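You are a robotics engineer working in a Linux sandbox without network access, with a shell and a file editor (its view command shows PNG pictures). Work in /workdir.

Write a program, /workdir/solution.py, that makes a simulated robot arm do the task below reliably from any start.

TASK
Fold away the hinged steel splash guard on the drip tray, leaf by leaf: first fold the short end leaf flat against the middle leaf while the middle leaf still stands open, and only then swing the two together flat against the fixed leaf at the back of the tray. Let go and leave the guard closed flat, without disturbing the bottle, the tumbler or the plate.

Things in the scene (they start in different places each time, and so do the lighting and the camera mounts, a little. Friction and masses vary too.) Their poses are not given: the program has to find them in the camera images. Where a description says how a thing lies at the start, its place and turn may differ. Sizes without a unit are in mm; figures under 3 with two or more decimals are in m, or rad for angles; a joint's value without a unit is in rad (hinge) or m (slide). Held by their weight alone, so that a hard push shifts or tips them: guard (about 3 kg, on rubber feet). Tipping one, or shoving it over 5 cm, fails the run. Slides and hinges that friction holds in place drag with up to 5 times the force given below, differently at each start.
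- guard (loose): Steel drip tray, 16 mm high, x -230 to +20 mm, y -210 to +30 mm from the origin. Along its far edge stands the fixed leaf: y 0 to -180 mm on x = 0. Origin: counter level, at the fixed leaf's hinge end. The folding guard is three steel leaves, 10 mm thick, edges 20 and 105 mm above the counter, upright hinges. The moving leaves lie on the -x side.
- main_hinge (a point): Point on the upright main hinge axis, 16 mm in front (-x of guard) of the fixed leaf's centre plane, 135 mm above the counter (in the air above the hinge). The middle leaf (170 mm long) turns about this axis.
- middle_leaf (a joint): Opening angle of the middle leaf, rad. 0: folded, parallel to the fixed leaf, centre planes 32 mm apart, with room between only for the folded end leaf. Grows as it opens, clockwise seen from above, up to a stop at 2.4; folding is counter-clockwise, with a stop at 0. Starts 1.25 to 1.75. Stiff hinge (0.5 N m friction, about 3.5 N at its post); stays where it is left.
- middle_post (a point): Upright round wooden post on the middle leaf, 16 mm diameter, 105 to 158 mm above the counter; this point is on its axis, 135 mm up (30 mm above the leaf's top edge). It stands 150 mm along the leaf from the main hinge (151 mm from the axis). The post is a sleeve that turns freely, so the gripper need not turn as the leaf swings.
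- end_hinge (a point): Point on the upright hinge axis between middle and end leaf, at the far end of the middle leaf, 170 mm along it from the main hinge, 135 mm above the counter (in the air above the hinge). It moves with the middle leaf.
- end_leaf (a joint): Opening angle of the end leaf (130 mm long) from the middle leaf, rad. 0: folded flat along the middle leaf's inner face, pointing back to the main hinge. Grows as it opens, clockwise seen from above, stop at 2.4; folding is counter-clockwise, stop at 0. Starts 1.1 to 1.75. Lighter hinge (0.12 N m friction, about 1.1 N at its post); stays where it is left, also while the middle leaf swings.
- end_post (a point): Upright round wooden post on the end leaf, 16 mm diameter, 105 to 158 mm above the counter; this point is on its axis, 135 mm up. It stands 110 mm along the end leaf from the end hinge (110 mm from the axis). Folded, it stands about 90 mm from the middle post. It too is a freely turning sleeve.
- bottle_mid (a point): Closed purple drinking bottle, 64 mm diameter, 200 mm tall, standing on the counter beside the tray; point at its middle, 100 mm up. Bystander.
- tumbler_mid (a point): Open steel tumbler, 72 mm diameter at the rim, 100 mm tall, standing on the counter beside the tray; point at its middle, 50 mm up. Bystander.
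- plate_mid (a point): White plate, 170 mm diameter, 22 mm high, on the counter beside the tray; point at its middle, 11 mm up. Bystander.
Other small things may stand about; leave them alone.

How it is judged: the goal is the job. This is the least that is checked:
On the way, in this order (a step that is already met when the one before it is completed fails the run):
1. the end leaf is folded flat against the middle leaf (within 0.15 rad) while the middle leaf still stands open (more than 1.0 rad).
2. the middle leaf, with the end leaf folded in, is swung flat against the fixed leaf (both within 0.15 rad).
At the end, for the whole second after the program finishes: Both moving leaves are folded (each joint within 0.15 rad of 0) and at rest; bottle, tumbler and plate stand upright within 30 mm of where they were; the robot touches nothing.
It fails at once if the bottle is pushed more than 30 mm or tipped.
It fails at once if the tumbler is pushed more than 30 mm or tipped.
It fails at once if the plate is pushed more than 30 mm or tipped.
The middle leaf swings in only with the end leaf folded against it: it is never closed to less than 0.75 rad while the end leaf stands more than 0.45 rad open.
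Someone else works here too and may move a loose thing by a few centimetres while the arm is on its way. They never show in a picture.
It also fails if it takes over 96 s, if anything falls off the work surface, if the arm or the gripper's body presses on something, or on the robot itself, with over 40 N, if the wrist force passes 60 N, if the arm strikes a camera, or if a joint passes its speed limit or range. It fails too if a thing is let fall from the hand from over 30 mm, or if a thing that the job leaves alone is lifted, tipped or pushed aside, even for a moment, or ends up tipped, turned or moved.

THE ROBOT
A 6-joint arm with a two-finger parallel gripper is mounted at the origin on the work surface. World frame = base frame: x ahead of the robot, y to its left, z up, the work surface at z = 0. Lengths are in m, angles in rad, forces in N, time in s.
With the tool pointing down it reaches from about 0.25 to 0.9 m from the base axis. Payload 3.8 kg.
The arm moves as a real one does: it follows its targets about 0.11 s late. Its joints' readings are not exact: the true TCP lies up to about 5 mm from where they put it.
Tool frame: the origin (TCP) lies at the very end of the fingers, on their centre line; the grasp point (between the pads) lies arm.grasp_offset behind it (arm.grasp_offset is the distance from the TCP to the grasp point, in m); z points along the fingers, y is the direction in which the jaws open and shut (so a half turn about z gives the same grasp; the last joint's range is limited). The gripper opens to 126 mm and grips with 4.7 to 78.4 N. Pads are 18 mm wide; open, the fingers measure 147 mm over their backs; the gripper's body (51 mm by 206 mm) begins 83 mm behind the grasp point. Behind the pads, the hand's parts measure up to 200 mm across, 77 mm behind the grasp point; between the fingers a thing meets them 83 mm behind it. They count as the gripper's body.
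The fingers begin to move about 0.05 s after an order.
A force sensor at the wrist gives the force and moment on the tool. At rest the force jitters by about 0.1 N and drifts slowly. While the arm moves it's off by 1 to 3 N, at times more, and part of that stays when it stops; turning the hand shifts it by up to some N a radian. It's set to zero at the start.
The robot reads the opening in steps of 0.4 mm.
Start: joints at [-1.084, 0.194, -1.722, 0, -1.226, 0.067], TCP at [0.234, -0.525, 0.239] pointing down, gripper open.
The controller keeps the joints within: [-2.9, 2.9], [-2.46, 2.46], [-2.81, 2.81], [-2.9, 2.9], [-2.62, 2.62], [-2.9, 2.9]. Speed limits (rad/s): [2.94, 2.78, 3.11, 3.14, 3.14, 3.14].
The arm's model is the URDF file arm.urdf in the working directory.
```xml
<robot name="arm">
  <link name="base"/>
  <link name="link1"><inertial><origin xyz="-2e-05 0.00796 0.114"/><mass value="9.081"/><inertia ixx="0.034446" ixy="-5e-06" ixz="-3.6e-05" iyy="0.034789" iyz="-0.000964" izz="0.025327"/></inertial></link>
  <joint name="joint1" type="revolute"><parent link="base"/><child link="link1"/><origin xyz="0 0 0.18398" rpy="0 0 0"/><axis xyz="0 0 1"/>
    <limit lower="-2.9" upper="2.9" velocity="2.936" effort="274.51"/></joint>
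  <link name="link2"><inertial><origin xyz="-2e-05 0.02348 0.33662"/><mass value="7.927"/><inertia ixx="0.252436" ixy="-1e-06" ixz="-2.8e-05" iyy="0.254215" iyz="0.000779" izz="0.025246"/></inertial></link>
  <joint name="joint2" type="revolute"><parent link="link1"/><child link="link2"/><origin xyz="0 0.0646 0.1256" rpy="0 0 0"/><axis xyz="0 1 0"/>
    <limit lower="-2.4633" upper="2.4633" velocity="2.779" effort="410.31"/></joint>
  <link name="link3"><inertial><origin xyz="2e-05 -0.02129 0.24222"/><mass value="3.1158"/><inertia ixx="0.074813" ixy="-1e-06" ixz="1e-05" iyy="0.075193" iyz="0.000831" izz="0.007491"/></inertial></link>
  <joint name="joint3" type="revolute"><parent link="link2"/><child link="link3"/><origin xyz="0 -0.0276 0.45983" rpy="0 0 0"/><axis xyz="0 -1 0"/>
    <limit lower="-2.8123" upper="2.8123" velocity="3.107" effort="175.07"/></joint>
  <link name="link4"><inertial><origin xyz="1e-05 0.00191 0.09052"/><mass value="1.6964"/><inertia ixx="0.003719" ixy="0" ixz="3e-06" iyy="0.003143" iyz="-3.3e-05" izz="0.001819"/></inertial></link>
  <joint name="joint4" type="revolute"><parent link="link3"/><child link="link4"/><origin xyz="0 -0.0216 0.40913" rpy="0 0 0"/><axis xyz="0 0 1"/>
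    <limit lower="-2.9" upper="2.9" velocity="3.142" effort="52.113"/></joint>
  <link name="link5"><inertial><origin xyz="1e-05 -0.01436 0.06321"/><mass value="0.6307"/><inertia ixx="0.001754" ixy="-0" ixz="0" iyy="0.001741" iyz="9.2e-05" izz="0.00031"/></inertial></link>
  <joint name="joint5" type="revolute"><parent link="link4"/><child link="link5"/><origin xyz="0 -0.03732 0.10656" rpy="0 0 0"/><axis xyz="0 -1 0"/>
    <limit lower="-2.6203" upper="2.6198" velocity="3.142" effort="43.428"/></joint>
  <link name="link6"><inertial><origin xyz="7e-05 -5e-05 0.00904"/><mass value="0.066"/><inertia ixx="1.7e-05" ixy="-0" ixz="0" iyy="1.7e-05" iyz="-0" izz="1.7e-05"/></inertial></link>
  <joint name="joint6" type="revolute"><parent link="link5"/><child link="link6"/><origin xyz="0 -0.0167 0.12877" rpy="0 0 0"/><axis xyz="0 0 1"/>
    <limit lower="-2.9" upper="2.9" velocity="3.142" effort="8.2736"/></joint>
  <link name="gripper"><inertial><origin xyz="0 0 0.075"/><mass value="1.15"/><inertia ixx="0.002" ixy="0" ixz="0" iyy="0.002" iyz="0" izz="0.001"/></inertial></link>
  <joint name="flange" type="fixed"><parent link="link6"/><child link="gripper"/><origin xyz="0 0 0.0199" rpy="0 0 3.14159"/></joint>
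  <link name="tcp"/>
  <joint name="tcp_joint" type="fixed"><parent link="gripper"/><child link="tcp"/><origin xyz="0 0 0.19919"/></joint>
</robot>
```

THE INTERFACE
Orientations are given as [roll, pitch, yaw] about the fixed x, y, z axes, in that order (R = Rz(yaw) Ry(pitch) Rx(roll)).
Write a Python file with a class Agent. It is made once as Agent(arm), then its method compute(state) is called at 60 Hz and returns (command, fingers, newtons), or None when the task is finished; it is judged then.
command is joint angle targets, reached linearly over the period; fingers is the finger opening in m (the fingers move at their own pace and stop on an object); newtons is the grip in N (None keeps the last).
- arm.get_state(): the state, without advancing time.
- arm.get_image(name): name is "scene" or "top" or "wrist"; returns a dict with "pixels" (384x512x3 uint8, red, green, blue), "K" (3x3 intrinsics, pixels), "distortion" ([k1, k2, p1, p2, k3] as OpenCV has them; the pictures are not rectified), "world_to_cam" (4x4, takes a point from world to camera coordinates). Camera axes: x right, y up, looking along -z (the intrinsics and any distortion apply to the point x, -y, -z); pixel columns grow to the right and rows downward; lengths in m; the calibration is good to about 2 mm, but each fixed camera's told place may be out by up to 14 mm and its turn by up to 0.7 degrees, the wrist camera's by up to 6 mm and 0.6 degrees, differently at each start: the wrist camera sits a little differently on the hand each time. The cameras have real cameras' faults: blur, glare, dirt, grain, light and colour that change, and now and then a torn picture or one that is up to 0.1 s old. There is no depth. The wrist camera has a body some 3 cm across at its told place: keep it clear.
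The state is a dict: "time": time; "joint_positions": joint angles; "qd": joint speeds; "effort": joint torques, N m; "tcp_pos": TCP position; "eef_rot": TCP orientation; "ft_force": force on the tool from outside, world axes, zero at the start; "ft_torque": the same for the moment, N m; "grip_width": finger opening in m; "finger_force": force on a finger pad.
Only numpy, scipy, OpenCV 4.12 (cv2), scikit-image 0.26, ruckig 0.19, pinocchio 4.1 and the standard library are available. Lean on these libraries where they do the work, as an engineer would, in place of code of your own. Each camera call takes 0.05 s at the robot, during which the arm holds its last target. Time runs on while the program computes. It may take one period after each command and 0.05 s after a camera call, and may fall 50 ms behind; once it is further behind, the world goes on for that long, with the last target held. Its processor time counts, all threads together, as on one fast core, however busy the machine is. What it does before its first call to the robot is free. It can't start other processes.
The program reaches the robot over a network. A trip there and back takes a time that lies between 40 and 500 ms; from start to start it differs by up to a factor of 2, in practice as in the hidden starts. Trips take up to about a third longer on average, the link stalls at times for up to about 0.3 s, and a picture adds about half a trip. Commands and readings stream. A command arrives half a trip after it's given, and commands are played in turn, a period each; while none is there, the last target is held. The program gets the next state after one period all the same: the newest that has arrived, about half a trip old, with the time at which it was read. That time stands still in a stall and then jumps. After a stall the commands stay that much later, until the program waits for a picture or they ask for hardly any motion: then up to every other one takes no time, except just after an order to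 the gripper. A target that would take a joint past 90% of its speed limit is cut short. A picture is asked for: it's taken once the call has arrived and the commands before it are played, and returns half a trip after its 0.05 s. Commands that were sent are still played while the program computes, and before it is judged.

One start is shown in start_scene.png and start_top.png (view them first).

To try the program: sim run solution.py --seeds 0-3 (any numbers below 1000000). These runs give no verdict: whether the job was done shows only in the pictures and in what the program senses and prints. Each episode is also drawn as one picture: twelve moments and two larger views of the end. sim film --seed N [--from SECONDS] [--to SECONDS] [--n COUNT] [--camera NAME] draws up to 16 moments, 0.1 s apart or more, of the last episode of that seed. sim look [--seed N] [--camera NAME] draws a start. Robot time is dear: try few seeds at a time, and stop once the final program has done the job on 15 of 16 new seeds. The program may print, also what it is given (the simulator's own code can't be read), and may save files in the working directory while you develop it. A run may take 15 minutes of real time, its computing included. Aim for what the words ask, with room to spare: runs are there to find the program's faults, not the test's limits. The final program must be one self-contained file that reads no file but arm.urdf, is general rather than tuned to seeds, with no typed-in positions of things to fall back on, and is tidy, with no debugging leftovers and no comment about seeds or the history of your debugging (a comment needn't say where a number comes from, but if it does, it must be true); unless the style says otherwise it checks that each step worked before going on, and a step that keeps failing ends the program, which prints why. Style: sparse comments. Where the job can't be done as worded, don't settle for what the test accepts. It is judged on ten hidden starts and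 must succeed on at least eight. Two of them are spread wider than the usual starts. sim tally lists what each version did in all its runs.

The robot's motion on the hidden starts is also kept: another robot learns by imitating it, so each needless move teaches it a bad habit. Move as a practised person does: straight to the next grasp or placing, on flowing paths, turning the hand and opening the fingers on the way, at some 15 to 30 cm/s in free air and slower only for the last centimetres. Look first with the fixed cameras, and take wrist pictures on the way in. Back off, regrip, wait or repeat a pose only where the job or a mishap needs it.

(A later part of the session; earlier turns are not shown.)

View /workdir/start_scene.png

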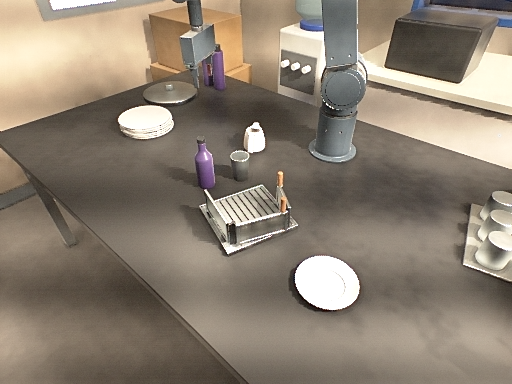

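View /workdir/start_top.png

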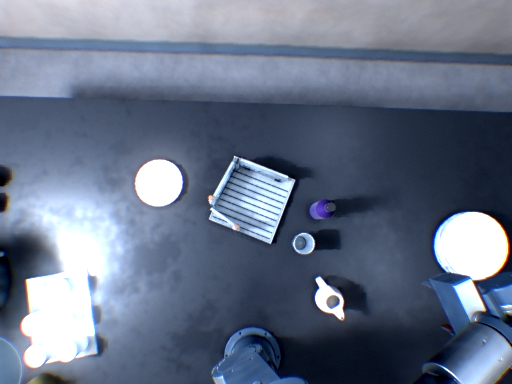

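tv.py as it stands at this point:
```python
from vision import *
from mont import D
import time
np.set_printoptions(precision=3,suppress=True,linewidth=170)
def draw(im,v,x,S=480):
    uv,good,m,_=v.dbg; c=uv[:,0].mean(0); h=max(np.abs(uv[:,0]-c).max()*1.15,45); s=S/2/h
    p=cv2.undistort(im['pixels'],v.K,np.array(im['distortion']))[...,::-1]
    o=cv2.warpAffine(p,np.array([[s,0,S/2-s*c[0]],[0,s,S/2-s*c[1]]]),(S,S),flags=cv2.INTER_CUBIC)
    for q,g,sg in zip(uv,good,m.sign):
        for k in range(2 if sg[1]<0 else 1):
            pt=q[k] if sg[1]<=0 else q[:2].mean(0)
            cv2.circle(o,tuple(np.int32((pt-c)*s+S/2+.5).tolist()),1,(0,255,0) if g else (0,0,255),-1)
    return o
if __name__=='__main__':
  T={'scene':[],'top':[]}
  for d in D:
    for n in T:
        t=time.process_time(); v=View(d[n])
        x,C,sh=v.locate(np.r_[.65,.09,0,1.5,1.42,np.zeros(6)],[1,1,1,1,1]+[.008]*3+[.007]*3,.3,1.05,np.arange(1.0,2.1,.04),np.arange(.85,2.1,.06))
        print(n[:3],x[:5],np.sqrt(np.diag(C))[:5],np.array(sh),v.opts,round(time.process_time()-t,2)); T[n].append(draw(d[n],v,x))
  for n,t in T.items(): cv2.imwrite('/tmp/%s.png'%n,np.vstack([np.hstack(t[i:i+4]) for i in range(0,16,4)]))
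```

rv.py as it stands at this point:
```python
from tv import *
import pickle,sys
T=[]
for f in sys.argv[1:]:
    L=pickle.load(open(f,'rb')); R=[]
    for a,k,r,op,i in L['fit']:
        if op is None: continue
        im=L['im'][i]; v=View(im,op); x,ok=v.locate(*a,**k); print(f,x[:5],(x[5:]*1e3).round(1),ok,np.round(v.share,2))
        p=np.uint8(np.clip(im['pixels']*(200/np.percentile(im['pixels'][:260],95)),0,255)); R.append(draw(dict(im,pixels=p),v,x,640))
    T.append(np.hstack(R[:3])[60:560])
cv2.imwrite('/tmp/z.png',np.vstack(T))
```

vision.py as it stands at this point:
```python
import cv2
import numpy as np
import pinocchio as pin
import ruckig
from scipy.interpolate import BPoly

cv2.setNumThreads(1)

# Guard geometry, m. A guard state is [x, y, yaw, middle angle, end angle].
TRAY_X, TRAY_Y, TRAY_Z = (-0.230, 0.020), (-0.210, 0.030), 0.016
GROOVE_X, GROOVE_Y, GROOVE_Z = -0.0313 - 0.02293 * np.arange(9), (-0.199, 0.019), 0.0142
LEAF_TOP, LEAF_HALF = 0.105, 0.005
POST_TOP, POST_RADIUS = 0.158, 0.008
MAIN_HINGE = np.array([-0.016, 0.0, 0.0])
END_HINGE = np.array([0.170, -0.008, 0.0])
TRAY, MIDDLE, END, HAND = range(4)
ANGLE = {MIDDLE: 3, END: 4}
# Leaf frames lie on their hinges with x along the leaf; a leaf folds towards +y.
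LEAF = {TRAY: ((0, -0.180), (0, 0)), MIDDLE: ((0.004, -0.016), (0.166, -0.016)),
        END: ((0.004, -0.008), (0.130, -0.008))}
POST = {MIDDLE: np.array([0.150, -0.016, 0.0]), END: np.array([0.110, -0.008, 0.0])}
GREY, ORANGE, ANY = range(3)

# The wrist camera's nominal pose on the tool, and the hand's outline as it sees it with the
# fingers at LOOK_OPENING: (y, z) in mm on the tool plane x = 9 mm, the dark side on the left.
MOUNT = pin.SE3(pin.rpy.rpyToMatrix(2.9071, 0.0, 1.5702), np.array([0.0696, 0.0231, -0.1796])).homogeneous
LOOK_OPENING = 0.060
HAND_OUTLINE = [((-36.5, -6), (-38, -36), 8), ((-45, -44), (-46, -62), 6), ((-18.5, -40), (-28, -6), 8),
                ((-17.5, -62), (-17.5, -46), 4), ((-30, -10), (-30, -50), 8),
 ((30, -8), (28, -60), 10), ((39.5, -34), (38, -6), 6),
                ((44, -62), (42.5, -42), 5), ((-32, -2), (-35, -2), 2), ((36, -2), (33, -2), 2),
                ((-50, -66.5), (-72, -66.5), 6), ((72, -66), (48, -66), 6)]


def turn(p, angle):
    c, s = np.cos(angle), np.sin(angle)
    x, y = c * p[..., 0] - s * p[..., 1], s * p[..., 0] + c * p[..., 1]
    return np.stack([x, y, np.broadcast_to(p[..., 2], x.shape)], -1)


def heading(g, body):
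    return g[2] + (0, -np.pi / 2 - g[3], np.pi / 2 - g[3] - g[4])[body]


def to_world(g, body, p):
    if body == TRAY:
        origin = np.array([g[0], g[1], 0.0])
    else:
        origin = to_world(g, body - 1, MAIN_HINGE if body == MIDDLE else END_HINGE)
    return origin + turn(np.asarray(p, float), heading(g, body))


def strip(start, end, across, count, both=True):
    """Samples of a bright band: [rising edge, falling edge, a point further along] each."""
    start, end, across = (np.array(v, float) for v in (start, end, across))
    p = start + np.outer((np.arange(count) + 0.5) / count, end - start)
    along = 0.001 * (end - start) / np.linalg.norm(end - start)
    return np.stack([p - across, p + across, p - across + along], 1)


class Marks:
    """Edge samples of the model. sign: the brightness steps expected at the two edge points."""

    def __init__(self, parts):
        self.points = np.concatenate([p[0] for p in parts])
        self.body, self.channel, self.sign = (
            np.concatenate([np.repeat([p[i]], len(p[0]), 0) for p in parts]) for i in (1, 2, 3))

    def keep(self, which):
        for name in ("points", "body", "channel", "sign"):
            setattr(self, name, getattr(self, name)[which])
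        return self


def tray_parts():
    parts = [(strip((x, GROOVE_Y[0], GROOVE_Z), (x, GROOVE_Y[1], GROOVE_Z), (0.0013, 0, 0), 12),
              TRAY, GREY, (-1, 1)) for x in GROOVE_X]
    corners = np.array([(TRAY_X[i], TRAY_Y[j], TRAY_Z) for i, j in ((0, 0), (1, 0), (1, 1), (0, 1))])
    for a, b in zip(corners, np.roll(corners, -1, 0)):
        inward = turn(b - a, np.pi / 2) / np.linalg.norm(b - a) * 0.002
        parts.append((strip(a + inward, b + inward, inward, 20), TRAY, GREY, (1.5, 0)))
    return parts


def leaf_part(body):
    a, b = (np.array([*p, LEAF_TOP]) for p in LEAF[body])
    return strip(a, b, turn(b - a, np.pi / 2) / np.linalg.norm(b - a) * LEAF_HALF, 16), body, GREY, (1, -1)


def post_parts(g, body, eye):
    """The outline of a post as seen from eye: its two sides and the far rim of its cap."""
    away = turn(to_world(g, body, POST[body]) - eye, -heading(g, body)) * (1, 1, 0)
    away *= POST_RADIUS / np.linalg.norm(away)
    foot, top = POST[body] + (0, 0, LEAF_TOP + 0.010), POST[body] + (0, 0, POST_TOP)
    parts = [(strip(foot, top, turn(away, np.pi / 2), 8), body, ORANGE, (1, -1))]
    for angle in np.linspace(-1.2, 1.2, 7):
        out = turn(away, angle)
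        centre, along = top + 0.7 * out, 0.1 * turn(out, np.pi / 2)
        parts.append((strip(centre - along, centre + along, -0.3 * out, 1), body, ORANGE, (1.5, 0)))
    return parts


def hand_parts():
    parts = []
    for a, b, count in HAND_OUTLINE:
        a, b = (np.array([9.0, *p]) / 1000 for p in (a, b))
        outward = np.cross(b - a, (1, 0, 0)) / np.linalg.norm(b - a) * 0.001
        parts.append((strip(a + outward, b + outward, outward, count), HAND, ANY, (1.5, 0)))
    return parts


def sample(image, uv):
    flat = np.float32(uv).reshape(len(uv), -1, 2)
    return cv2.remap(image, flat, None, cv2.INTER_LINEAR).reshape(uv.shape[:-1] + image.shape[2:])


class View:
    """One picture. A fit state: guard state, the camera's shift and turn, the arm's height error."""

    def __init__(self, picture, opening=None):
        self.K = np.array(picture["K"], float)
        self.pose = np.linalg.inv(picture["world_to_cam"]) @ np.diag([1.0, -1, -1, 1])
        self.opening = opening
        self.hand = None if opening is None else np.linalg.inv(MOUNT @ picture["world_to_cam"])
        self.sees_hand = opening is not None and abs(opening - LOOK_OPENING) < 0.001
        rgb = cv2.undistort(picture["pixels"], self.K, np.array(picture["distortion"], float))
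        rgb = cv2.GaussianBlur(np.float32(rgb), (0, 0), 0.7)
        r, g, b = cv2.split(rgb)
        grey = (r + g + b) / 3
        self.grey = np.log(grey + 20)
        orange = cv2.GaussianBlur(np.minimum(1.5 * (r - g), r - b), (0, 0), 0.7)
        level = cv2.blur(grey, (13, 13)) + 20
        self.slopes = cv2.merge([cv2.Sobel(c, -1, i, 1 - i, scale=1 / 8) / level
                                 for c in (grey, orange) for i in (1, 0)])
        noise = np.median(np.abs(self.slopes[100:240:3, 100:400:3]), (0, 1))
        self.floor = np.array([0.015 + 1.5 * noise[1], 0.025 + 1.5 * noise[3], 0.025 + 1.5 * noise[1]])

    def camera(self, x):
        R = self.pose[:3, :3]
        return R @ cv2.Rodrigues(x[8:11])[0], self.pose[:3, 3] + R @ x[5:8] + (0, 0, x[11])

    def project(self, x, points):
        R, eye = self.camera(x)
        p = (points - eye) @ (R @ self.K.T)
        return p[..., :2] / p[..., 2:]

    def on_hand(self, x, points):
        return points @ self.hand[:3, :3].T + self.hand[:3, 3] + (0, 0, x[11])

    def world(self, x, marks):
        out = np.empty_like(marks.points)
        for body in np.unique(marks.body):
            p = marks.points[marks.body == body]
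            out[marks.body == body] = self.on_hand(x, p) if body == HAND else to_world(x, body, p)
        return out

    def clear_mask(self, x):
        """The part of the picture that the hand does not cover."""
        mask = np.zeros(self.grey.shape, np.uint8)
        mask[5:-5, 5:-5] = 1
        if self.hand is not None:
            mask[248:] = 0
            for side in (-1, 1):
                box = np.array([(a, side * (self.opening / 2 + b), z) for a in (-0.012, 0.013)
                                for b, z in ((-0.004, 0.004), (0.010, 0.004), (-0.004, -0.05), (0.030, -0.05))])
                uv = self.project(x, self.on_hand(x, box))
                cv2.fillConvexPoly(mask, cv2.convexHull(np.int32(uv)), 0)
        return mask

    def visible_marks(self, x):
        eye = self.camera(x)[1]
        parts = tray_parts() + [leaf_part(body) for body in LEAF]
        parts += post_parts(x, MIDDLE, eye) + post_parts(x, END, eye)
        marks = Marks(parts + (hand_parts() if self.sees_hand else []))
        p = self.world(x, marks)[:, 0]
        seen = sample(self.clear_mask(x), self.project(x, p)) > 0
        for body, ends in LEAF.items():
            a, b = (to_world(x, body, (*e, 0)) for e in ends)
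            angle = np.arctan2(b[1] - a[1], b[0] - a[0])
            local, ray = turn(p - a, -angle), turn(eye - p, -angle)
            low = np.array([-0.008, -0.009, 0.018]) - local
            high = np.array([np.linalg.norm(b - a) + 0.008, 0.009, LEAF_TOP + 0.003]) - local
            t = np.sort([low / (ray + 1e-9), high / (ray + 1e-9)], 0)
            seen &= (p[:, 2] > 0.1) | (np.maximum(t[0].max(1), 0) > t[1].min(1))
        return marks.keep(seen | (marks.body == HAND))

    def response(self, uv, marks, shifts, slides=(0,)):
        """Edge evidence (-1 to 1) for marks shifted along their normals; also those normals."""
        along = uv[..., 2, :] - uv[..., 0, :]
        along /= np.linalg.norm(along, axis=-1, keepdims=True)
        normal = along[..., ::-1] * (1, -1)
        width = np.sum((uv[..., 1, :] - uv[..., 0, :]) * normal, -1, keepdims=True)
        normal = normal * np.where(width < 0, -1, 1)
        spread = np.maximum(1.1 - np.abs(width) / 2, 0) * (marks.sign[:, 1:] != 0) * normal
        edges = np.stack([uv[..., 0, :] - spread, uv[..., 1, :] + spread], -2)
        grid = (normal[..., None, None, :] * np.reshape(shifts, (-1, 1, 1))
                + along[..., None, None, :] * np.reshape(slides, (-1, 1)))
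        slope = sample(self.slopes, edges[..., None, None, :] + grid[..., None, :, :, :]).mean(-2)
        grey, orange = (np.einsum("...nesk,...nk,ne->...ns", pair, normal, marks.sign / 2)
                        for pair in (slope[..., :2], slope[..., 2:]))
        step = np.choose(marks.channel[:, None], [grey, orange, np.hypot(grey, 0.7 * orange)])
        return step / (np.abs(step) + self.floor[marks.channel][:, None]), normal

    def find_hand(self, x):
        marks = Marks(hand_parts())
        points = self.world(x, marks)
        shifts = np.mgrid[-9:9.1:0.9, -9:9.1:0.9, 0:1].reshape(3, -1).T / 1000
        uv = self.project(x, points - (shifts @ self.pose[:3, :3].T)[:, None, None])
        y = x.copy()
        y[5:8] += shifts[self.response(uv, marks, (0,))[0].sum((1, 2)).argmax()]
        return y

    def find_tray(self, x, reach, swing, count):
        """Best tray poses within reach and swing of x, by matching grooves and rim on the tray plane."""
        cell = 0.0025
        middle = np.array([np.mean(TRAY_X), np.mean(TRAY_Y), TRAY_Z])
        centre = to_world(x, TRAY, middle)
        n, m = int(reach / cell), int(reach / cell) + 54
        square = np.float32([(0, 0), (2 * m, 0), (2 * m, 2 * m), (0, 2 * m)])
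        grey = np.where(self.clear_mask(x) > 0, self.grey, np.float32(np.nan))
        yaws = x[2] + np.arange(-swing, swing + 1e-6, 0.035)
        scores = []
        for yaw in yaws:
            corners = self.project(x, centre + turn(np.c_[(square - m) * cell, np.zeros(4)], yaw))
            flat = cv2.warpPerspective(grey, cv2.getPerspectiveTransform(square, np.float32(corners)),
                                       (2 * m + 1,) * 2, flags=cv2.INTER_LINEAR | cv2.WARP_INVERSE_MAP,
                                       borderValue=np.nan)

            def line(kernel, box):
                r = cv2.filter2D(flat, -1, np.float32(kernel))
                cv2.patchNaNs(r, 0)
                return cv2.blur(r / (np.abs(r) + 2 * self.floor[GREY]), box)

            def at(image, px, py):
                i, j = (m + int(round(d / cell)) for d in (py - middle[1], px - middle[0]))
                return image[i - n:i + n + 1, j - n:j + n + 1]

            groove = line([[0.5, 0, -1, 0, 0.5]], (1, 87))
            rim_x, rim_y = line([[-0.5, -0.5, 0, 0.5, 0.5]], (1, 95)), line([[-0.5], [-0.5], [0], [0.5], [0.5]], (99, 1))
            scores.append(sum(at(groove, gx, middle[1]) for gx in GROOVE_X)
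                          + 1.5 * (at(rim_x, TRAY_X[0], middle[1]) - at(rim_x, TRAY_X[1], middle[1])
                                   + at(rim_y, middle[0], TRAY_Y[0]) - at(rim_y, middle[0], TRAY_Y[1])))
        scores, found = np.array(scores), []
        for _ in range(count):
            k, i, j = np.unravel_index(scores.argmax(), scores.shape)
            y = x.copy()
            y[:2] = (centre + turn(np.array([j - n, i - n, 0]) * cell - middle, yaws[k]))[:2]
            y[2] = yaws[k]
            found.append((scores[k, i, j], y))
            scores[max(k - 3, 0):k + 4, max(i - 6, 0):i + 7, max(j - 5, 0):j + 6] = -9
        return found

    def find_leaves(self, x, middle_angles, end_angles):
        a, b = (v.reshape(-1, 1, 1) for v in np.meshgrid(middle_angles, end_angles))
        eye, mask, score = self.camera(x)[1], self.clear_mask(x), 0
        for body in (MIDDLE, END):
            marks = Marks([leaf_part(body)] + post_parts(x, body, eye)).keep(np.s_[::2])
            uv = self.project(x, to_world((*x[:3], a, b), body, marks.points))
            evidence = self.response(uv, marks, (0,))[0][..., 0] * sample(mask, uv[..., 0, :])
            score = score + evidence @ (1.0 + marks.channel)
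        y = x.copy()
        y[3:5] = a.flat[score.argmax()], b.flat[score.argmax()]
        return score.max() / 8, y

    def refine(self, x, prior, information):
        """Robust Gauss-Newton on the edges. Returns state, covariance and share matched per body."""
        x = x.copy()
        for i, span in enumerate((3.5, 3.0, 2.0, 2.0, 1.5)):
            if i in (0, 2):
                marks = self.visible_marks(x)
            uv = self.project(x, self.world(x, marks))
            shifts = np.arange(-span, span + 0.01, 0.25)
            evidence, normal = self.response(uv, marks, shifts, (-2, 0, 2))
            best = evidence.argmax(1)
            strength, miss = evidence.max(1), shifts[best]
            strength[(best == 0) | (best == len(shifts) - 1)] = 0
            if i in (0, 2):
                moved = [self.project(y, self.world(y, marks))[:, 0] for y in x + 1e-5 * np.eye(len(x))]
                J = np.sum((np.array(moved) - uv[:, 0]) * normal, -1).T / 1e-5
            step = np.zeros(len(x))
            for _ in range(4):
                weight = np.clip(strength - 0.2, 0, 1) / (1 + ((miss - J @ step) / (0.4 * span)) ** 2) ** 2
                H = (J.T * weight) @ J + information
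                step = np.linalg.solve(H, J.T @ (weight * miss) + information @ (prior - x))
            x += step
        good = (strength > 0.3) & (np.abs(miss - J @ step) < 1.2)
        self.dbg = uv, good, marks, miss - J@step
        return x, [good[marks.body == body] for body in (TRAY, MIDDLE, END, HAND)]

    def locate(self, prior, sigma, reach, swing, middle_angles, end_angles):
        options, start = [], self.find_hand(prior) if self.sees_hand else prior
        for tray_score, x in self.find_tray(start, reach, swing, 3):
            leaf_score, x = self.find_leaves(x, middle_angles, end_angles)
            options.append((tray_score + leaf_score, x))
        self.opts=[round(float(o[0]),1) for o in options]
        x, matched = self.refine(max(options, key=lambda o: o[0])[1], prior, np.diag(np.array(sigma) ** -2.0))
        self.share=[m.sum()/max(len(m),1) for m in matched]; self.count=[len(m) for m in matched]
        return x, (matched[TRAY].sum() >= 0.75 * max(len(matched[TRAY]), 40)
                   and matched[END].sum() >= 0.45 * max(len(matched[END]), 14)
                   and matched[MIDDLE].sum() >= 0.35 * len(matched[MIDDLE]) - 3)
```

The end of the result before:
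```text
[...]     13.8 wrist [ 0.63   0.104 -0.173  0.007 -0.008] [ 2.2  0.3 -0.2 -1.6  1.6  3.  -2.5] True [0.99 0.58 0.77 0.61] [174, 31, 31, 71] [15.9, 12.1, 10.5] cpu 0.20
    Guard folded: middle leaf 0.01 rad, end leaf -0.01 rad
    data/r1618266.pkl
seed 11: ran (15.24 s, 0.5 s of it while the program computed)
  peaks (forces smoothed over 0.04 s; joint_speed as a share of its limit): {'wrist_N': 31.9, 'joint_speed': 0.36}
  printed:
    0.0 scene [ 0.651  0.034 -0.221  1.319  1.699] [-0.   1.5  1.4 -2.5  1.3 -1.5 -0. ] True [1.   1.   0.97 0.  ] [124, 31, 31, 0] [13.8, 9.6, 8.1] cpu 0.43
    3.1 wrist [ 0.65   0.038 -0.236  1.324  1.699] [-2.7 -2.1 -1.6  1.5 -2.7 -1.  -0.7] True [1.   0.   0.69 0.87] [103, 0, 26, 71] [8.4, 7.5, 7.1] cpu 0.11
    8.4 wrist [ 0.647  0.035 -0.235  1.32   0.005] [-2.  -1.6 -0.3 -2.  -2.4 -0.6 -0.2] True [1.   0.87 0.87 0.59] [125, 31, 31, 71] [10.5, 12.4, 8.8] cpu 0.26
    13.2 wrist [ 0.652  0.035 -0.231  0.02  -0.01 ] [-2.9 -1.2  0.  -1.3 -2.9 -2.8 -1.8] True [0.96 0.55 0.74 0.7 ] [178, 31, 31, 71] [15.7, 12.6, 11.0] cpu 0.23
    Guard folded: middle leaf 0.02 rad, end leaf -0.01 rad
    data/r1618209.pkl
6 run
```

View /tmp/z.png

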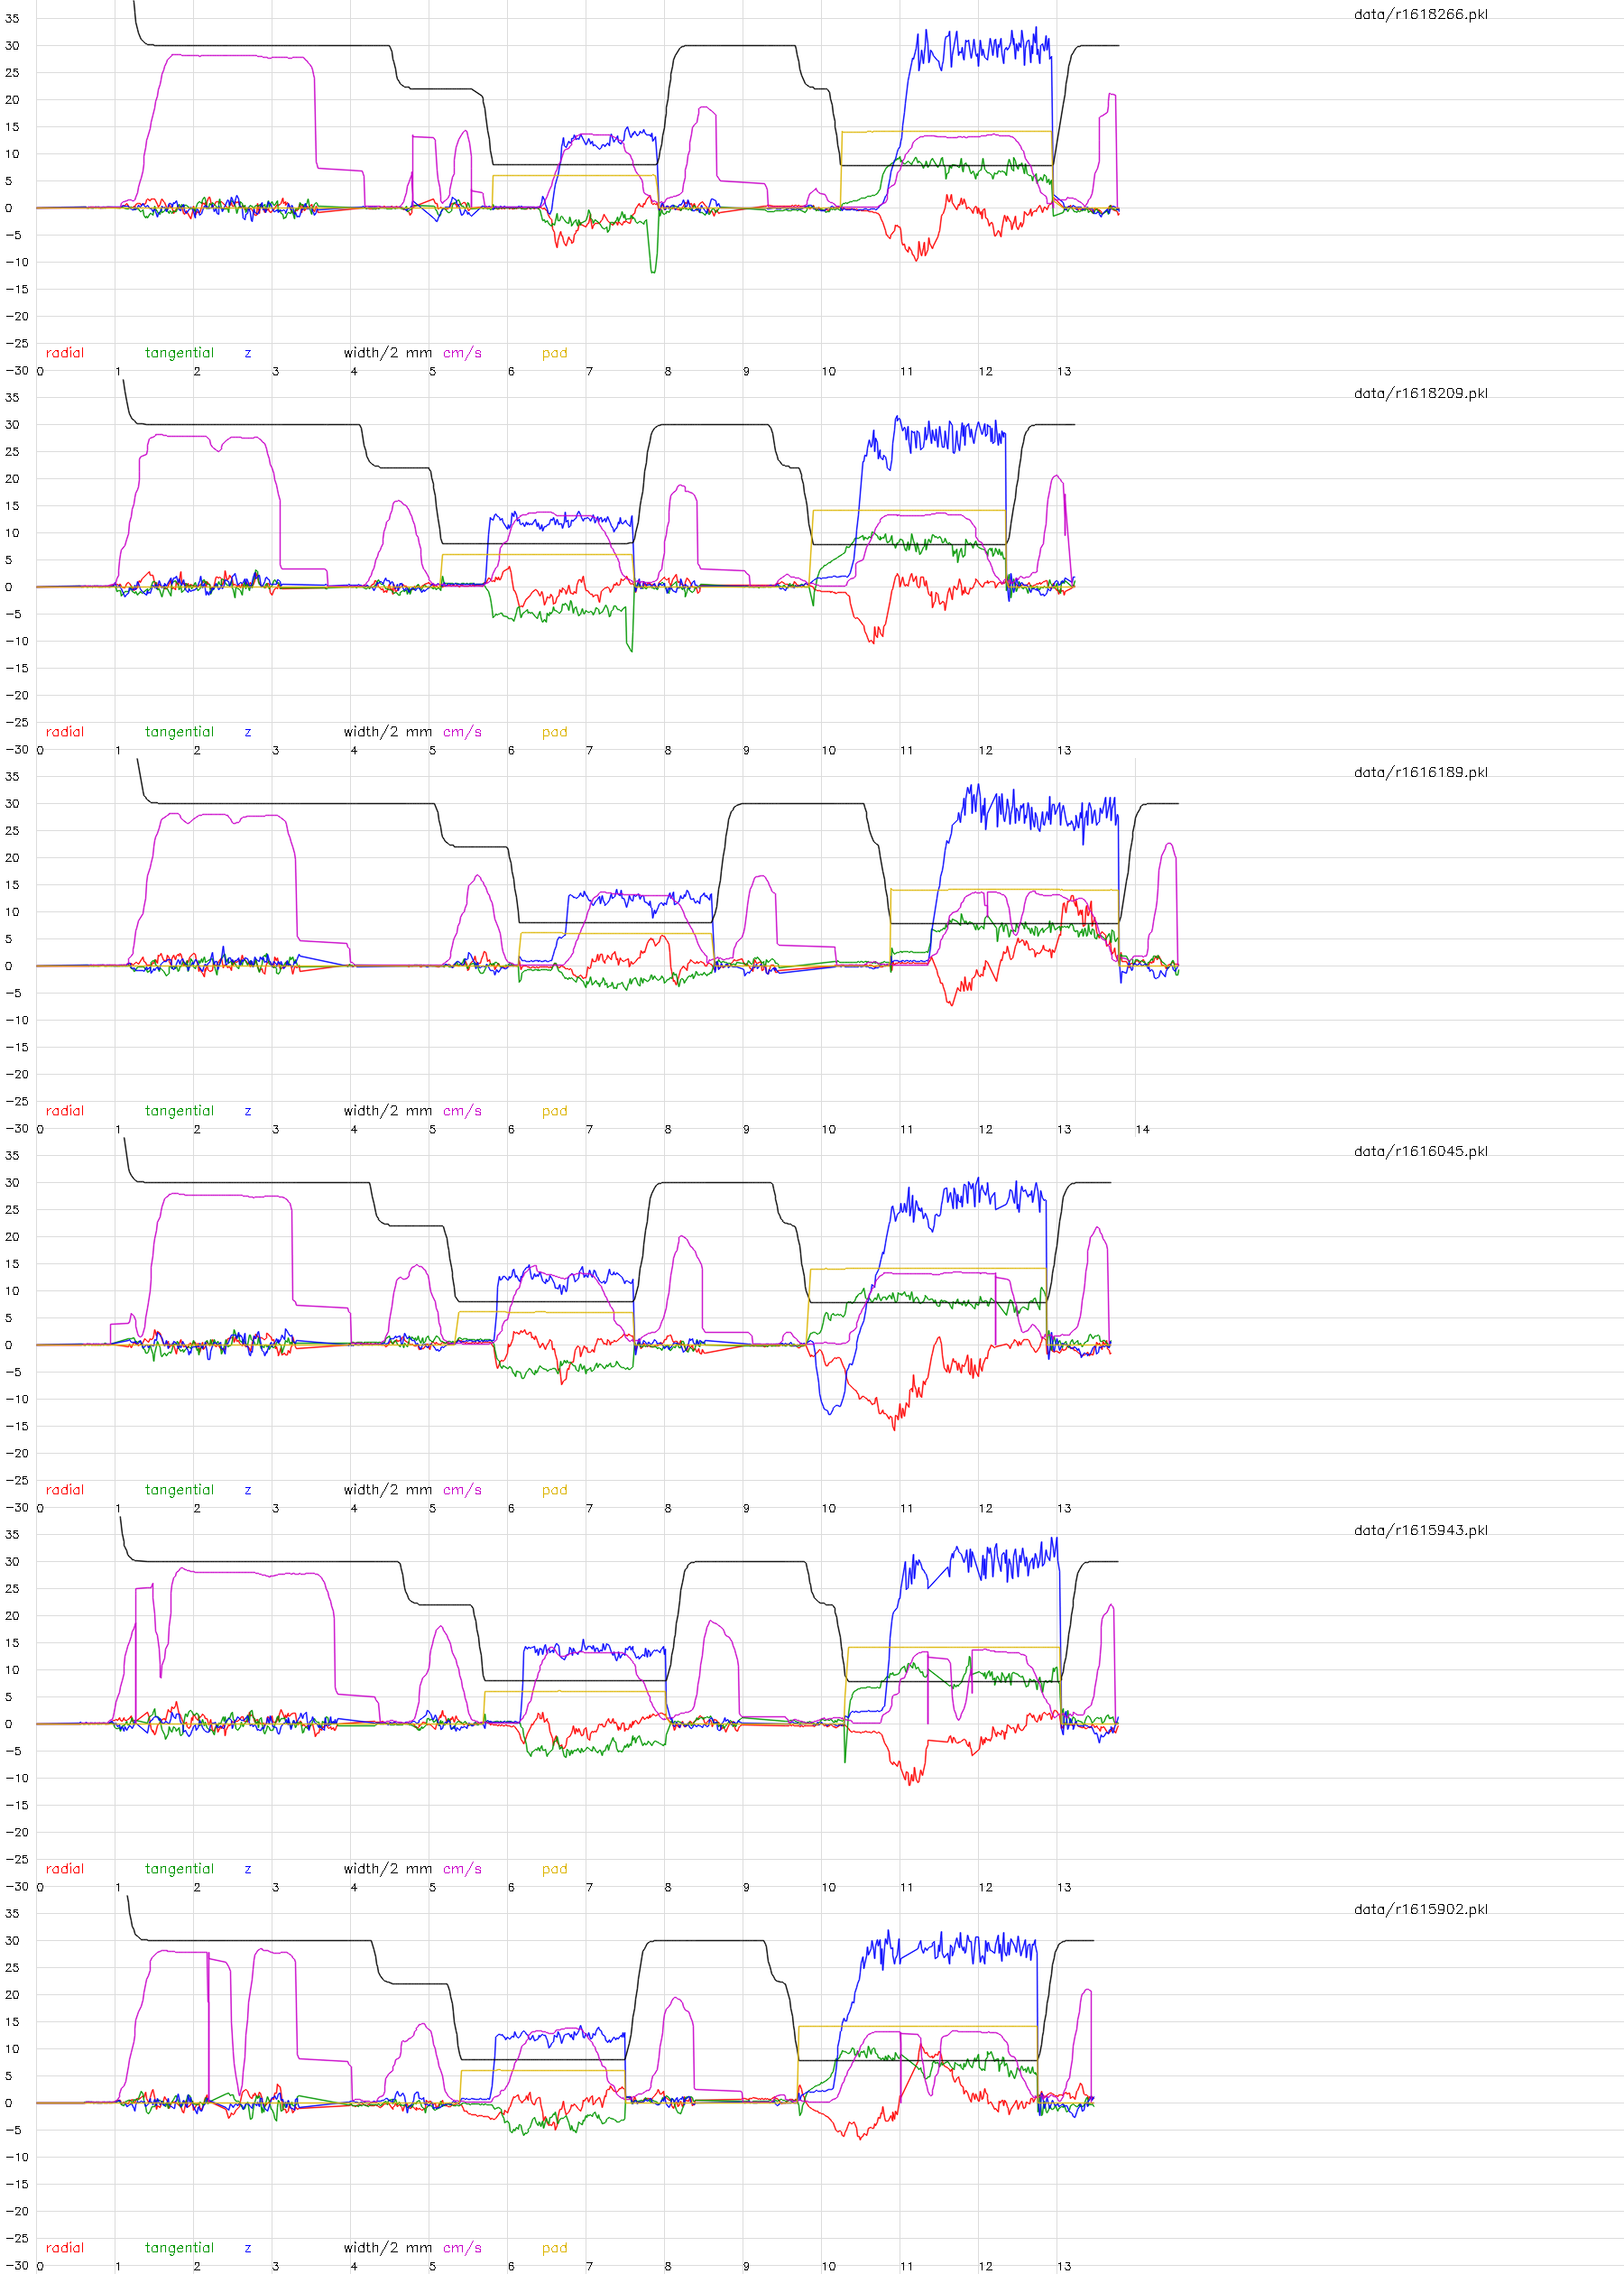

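```bash
cd /workdir; cat > cal.py <<'E'
from tv import *
import pickle,glob
A=[];Y=[];SH=[]
for f in sorted(glob.glob('data/r16*.pkl')):
    L=pickle.load(open(f,'rb')); R=[]
    for a,k,r,op,i in L['fit']:
        if op is None: continue
        v=View(L['im'][i],op); x,ok=v.locate(*a,**k); R.append((to_world(x,0,[-.08,-.05,0])[:2],v.hand[:2,:2],x)); SH.append(v.share)
    R=R[-3:]; A.append(R[1][1]-R[0][1]); Y.append(R[1][0]-R[0][0]); print(f,Y[-1]*1e3,(R[2][0]-R[1][0])*1e3,R[1][2][2]-R[0][2][2],R[2][2][2]-R[1][2][2])
d=np.linalg.lstsq(np.vstack(A),np.concatenate(Y),rcond=None)[0]; print('bias in tool frame',d*1e3,'resid',(np.concatenate(Y)-np.vstack(A)@d).std()*1e3)
print(np.percentile(SH,[0,10,50],axis=0))
E
python cal.py; python rv.py data/r1616189.pkl data/r1616045.pkl data/r1618266.pkl >/dev/null
```

View /tmp/z.png

```text
data/r1606975.pkl [-2.834 -1.82 ] [ 1.827 -1.405] -0.003205631143150034 0.0036100003410803327
data/r1607122.pkl [-3.024 -3.618] [ 2.56  -3.244] -0.0004721770577925666 0.014578285528692725
data/r1607128.pkl [-1.553 -4.763] [ 3.982 -0.357] -0.0003376194894685741 0.0023531892453693137
data/r1607220.pkl [-1.914 -2.625] [ 0.831 -2.268] -0.0006026231724578501 0.006239552245949159
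data/r1615902.pkl [-1.357 -0.774] [ 4.239 -0.796] 0.0006769625933160106 0.004789923976662613
data/r1615943.pkl [ 0.135 -3.331] [ 2.23  -2.554] 0.0016416021798478925 0.0029452339016384083
data/r1616045.pkl [-1.092  0.049] [3.143 1.727] 0.0031923294142190417 0.0020316161674254762
data/r1616189.pkl [ 0.351 -1.193] [0.977 2.238] -0.001321196023255422 0.003584103204341438
data/r1618209.pkl [-2.815 -3.412] [ 5.226 -0.188] 0.0008153236226763894 0.003968716166099007
data/r1618266.pkl [-1.146 -1.61 ] [ 0.852 -1.954] -0.002514259632833804 0.00299613693563211
bias in tool frame [-2.109  0.045] resid 1.2450068951288944
[[0.952 0.    0.429 0.479]
 [0.977 0.    0.71  0.592]
 [0.994 0.645 0.786 0.662]]
```

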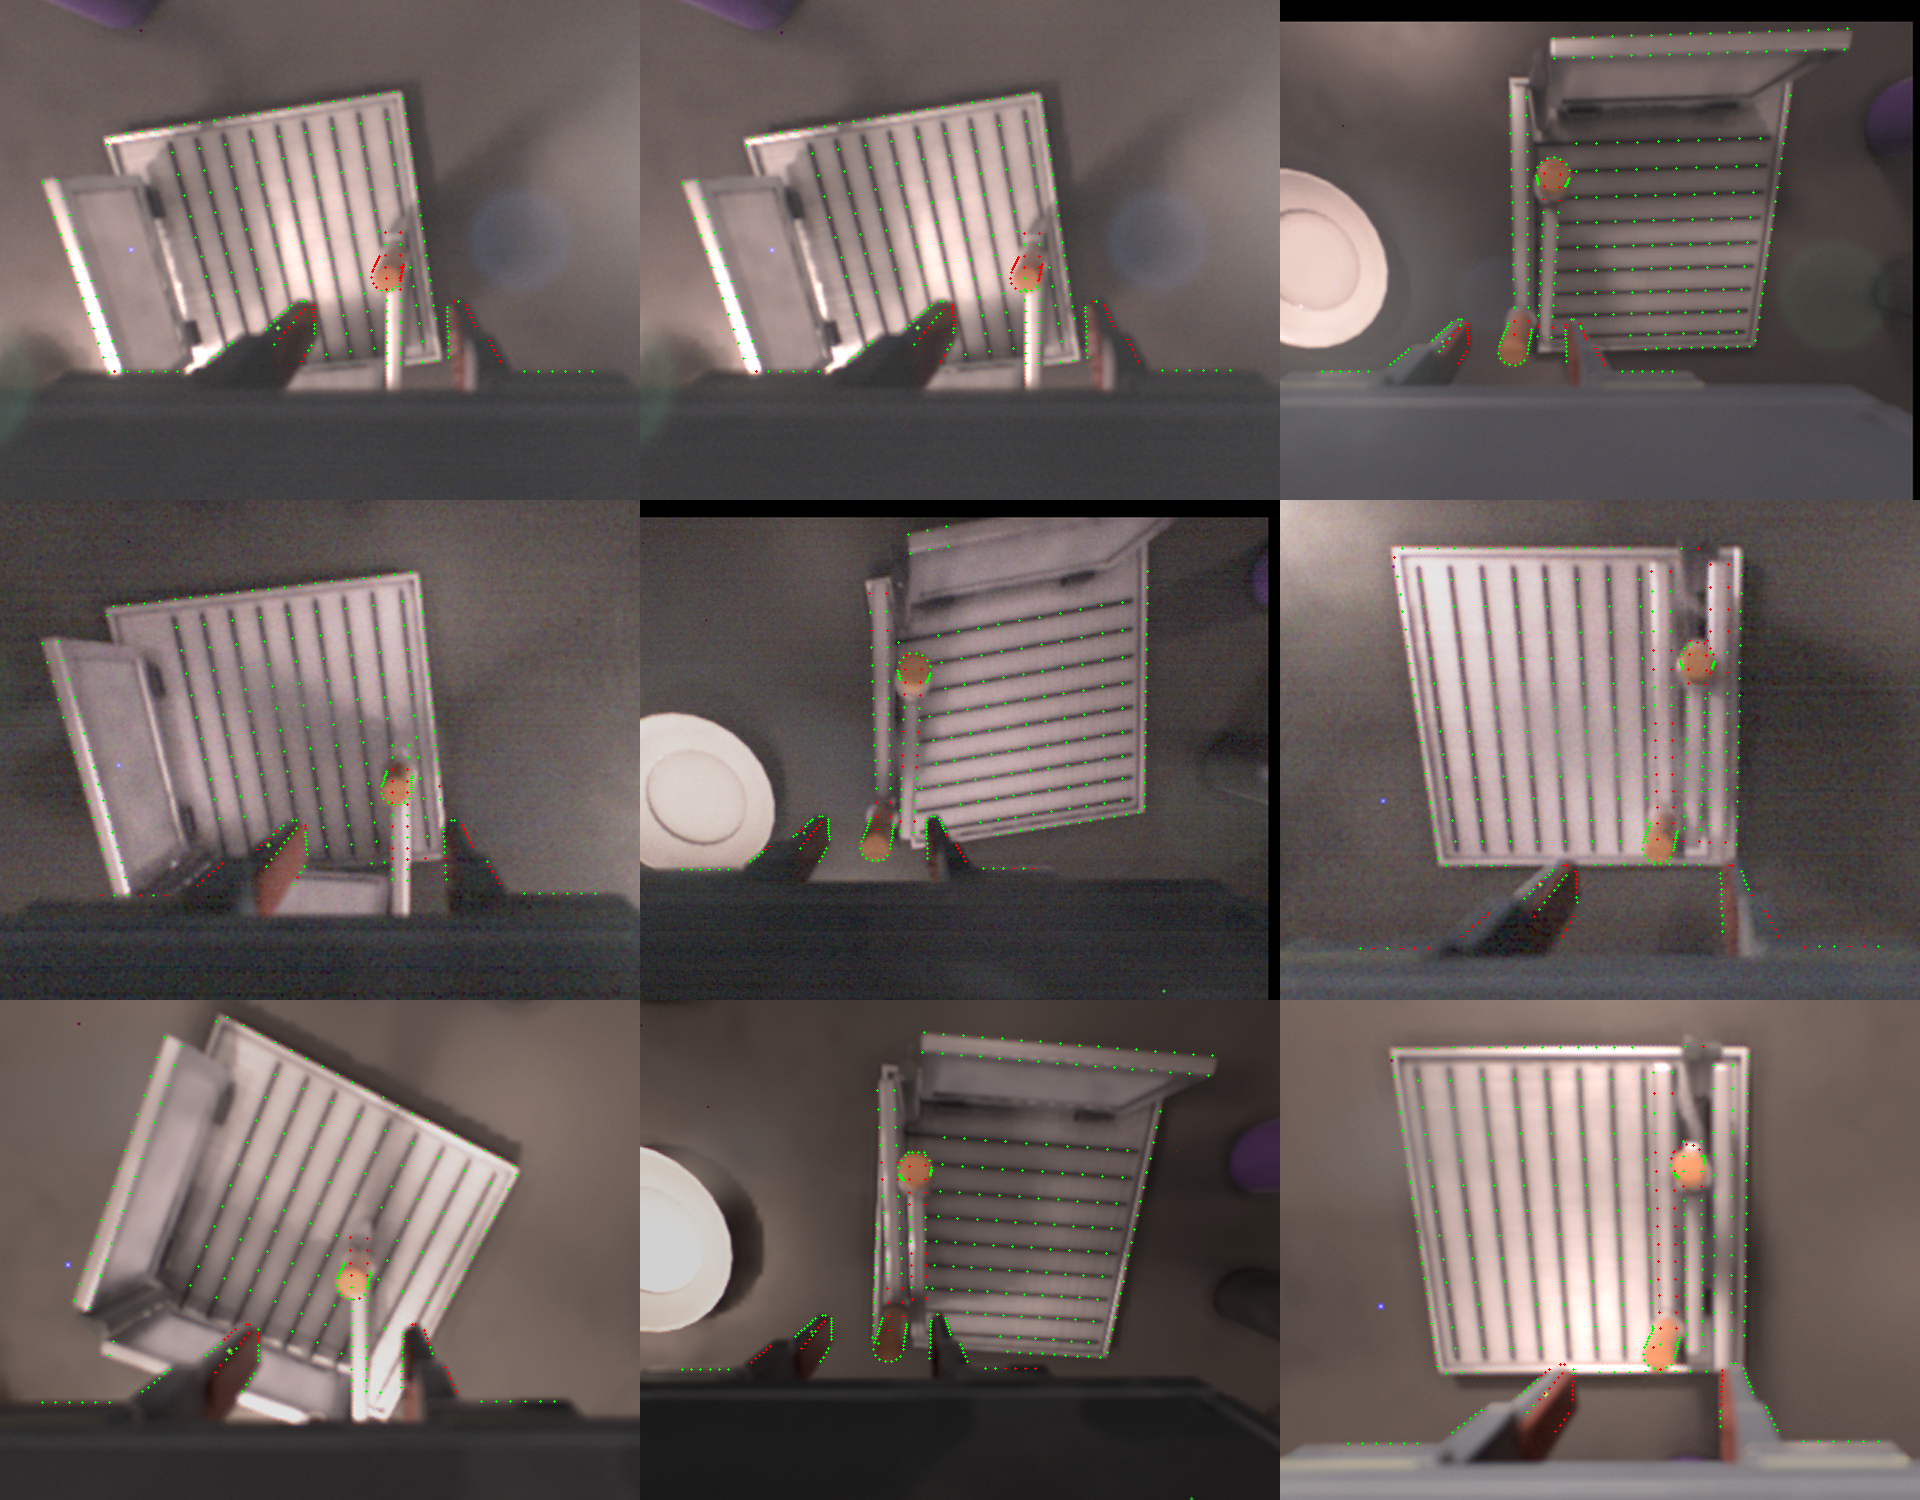

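```bash
cd /workdir; python - <<'E'
s=open('vision.py').read()
s=s.replace("np.array([9.0, *p])","np.array([11.0, *p])").replace("x = 9 mm, the dark side on the left.","x = 11 mm, and the samples for each edge.")
s=s.replace("        r, g, b = cv2.split(rgb)\n","        cast = np.median(rgb[100:240:4, 100:400:4], (0, 1)) + 1\n        r, g, b = cv2.split(rgb * (cast.mean() / cast))\n")
s=s.replace("0.025 + 1.5 * noise[3],","0.018 + 1.5 * noise[3],")
open('vision.py','w').write(s)
E
python cal.py | tail -4; cat > cal2.py <<'E'
from tv import *
import pickle,glob
Rs=[]
for f in sorted(glob.glob('data/r16*.pkl')):
    L=pickle.load(open(f,'rb'))
    for a,k,r,op,i in L['fit']:
        if op is None: continue
        v=View(L['im'][i],op); x,ok=v.locate(*a,**k); m=Marks(hand_parts()); uv=v.project(x,v.world(x,m)); sh=np.arange(-3,3.01,.1)
        e,n=v.response(uv,m,sh,(-2,0,2)); sc=np.sum((uv[:,1]-uv[:,0])*n,1)/2
        Rs.append(np.where((e.max(1)>.35)&(abs(sh[e.argmax(1)])<2.9),sh[e.argmax(1)]/sc,np.nan))
Rs=np.array(Rs); j=0
for a,b,c in HAND_OUTLINE:
    r=Rs[:,j:j+c]; j+=c; d=np.array([0,*(np.array(b)-a)],float); o=np.cross(d,(1,0,0))[1:]/np.linalg.norm(d)
    med=np.nanmedian(r,0); p=np.polyfit((np.arange(c)+.5)/c,med,1 if c>2 else 0)
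    print(a,b,med.round(1),np.nanstd(r).round(2),np.isfinite(r).mean().round(2),'->',(a+o*np.polyval(p,0)).round(1),(b+o*np.polyval(p,1)).round(1))
E
python cal2.py
```

```text
bias in tool frame [-0.273  0.007] resid 1.1442944692487413
[[0.952 0.    0.548 0.535]
 [0.977 0.    0.654 0.577]
 [1.    0.645 0.793 0.69 ]]
(-36.5, -6) (-38, -36) [-0.5 -0.2 -0.2 -0.2 -0.1 -0.1  0.1  0.1] 1.35 0.91 -> [-36.1  -6. ] [-38.2 -36. ]
(-45, -44) (-46, -62) [0.1 0.1 0.2 0.2 0.3 0.2] 0.87 0.96 -> [-45.1 -44. ] [-46.3 -62. ]
(-18.5, -40) (-28, -6) [ 0.3  0.4  0.5  0.4  0.4  0.2 -0.1 -0.3] 0.71 0.89 -> [-17.9 -39.8] [-28.2  -6. ]
(-17.5, -62) (-17.5, -46) [0.7 0.5 0.6 0.5] 0.8 0.87 -> [-16.9 -62. ] [-17. -46.]
(-30, -10) (-30, -50) [-0.1 -0.1  0.5  0.4 -0.1  0.   0.3  0.2] 1.32 0.6 -> [-30. -10.] [-30.2 -50. ]
(30, -8) (28, -60) [-0.2  0.   0.3  0.4  0.3  0.2  0.3  0.1  0.1 -0.1] 0.7 0.87 -> [29.9 -8. ] [ 27.9 -60. ]
(39.5, -34) (38, -6) [ 0.1  0.  -0.1 -0.1 -0.1 -0.3] 0.69 0.95 -> [ 39.6 -34. ] [37.8 -6. ]
(44, -62) (42.5, -42) [ 0.  -0.1  0.1  0.   0. ] 0.58 0.87 -> [ 44. -62.] [ 42.5 -42. ]
(-32, -2) (-35, -2) [-3.  -1.1] 2.55 0.74 -> [-32.  -4.] [-35.  -4.]
(36, -2) (33, -2) [-1.1 -1.2] 2.87 0.69 -> [36.  -3.1] [33.  -3.1]
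(-50, -66.5) (-72, -66.5) [ 0.1  0.1  0.1  0.  -0.1 -0.1] 1.19 0.87 -> [-50.  -66.3] [-72.  -66.6]
(72, -66) (48, -66) [ 0.1 -0.   0.1 -0.1  0.  -0.1] 1.32 0.82 -> [ 72.  -65.9] [ 48.  -66.1]
```

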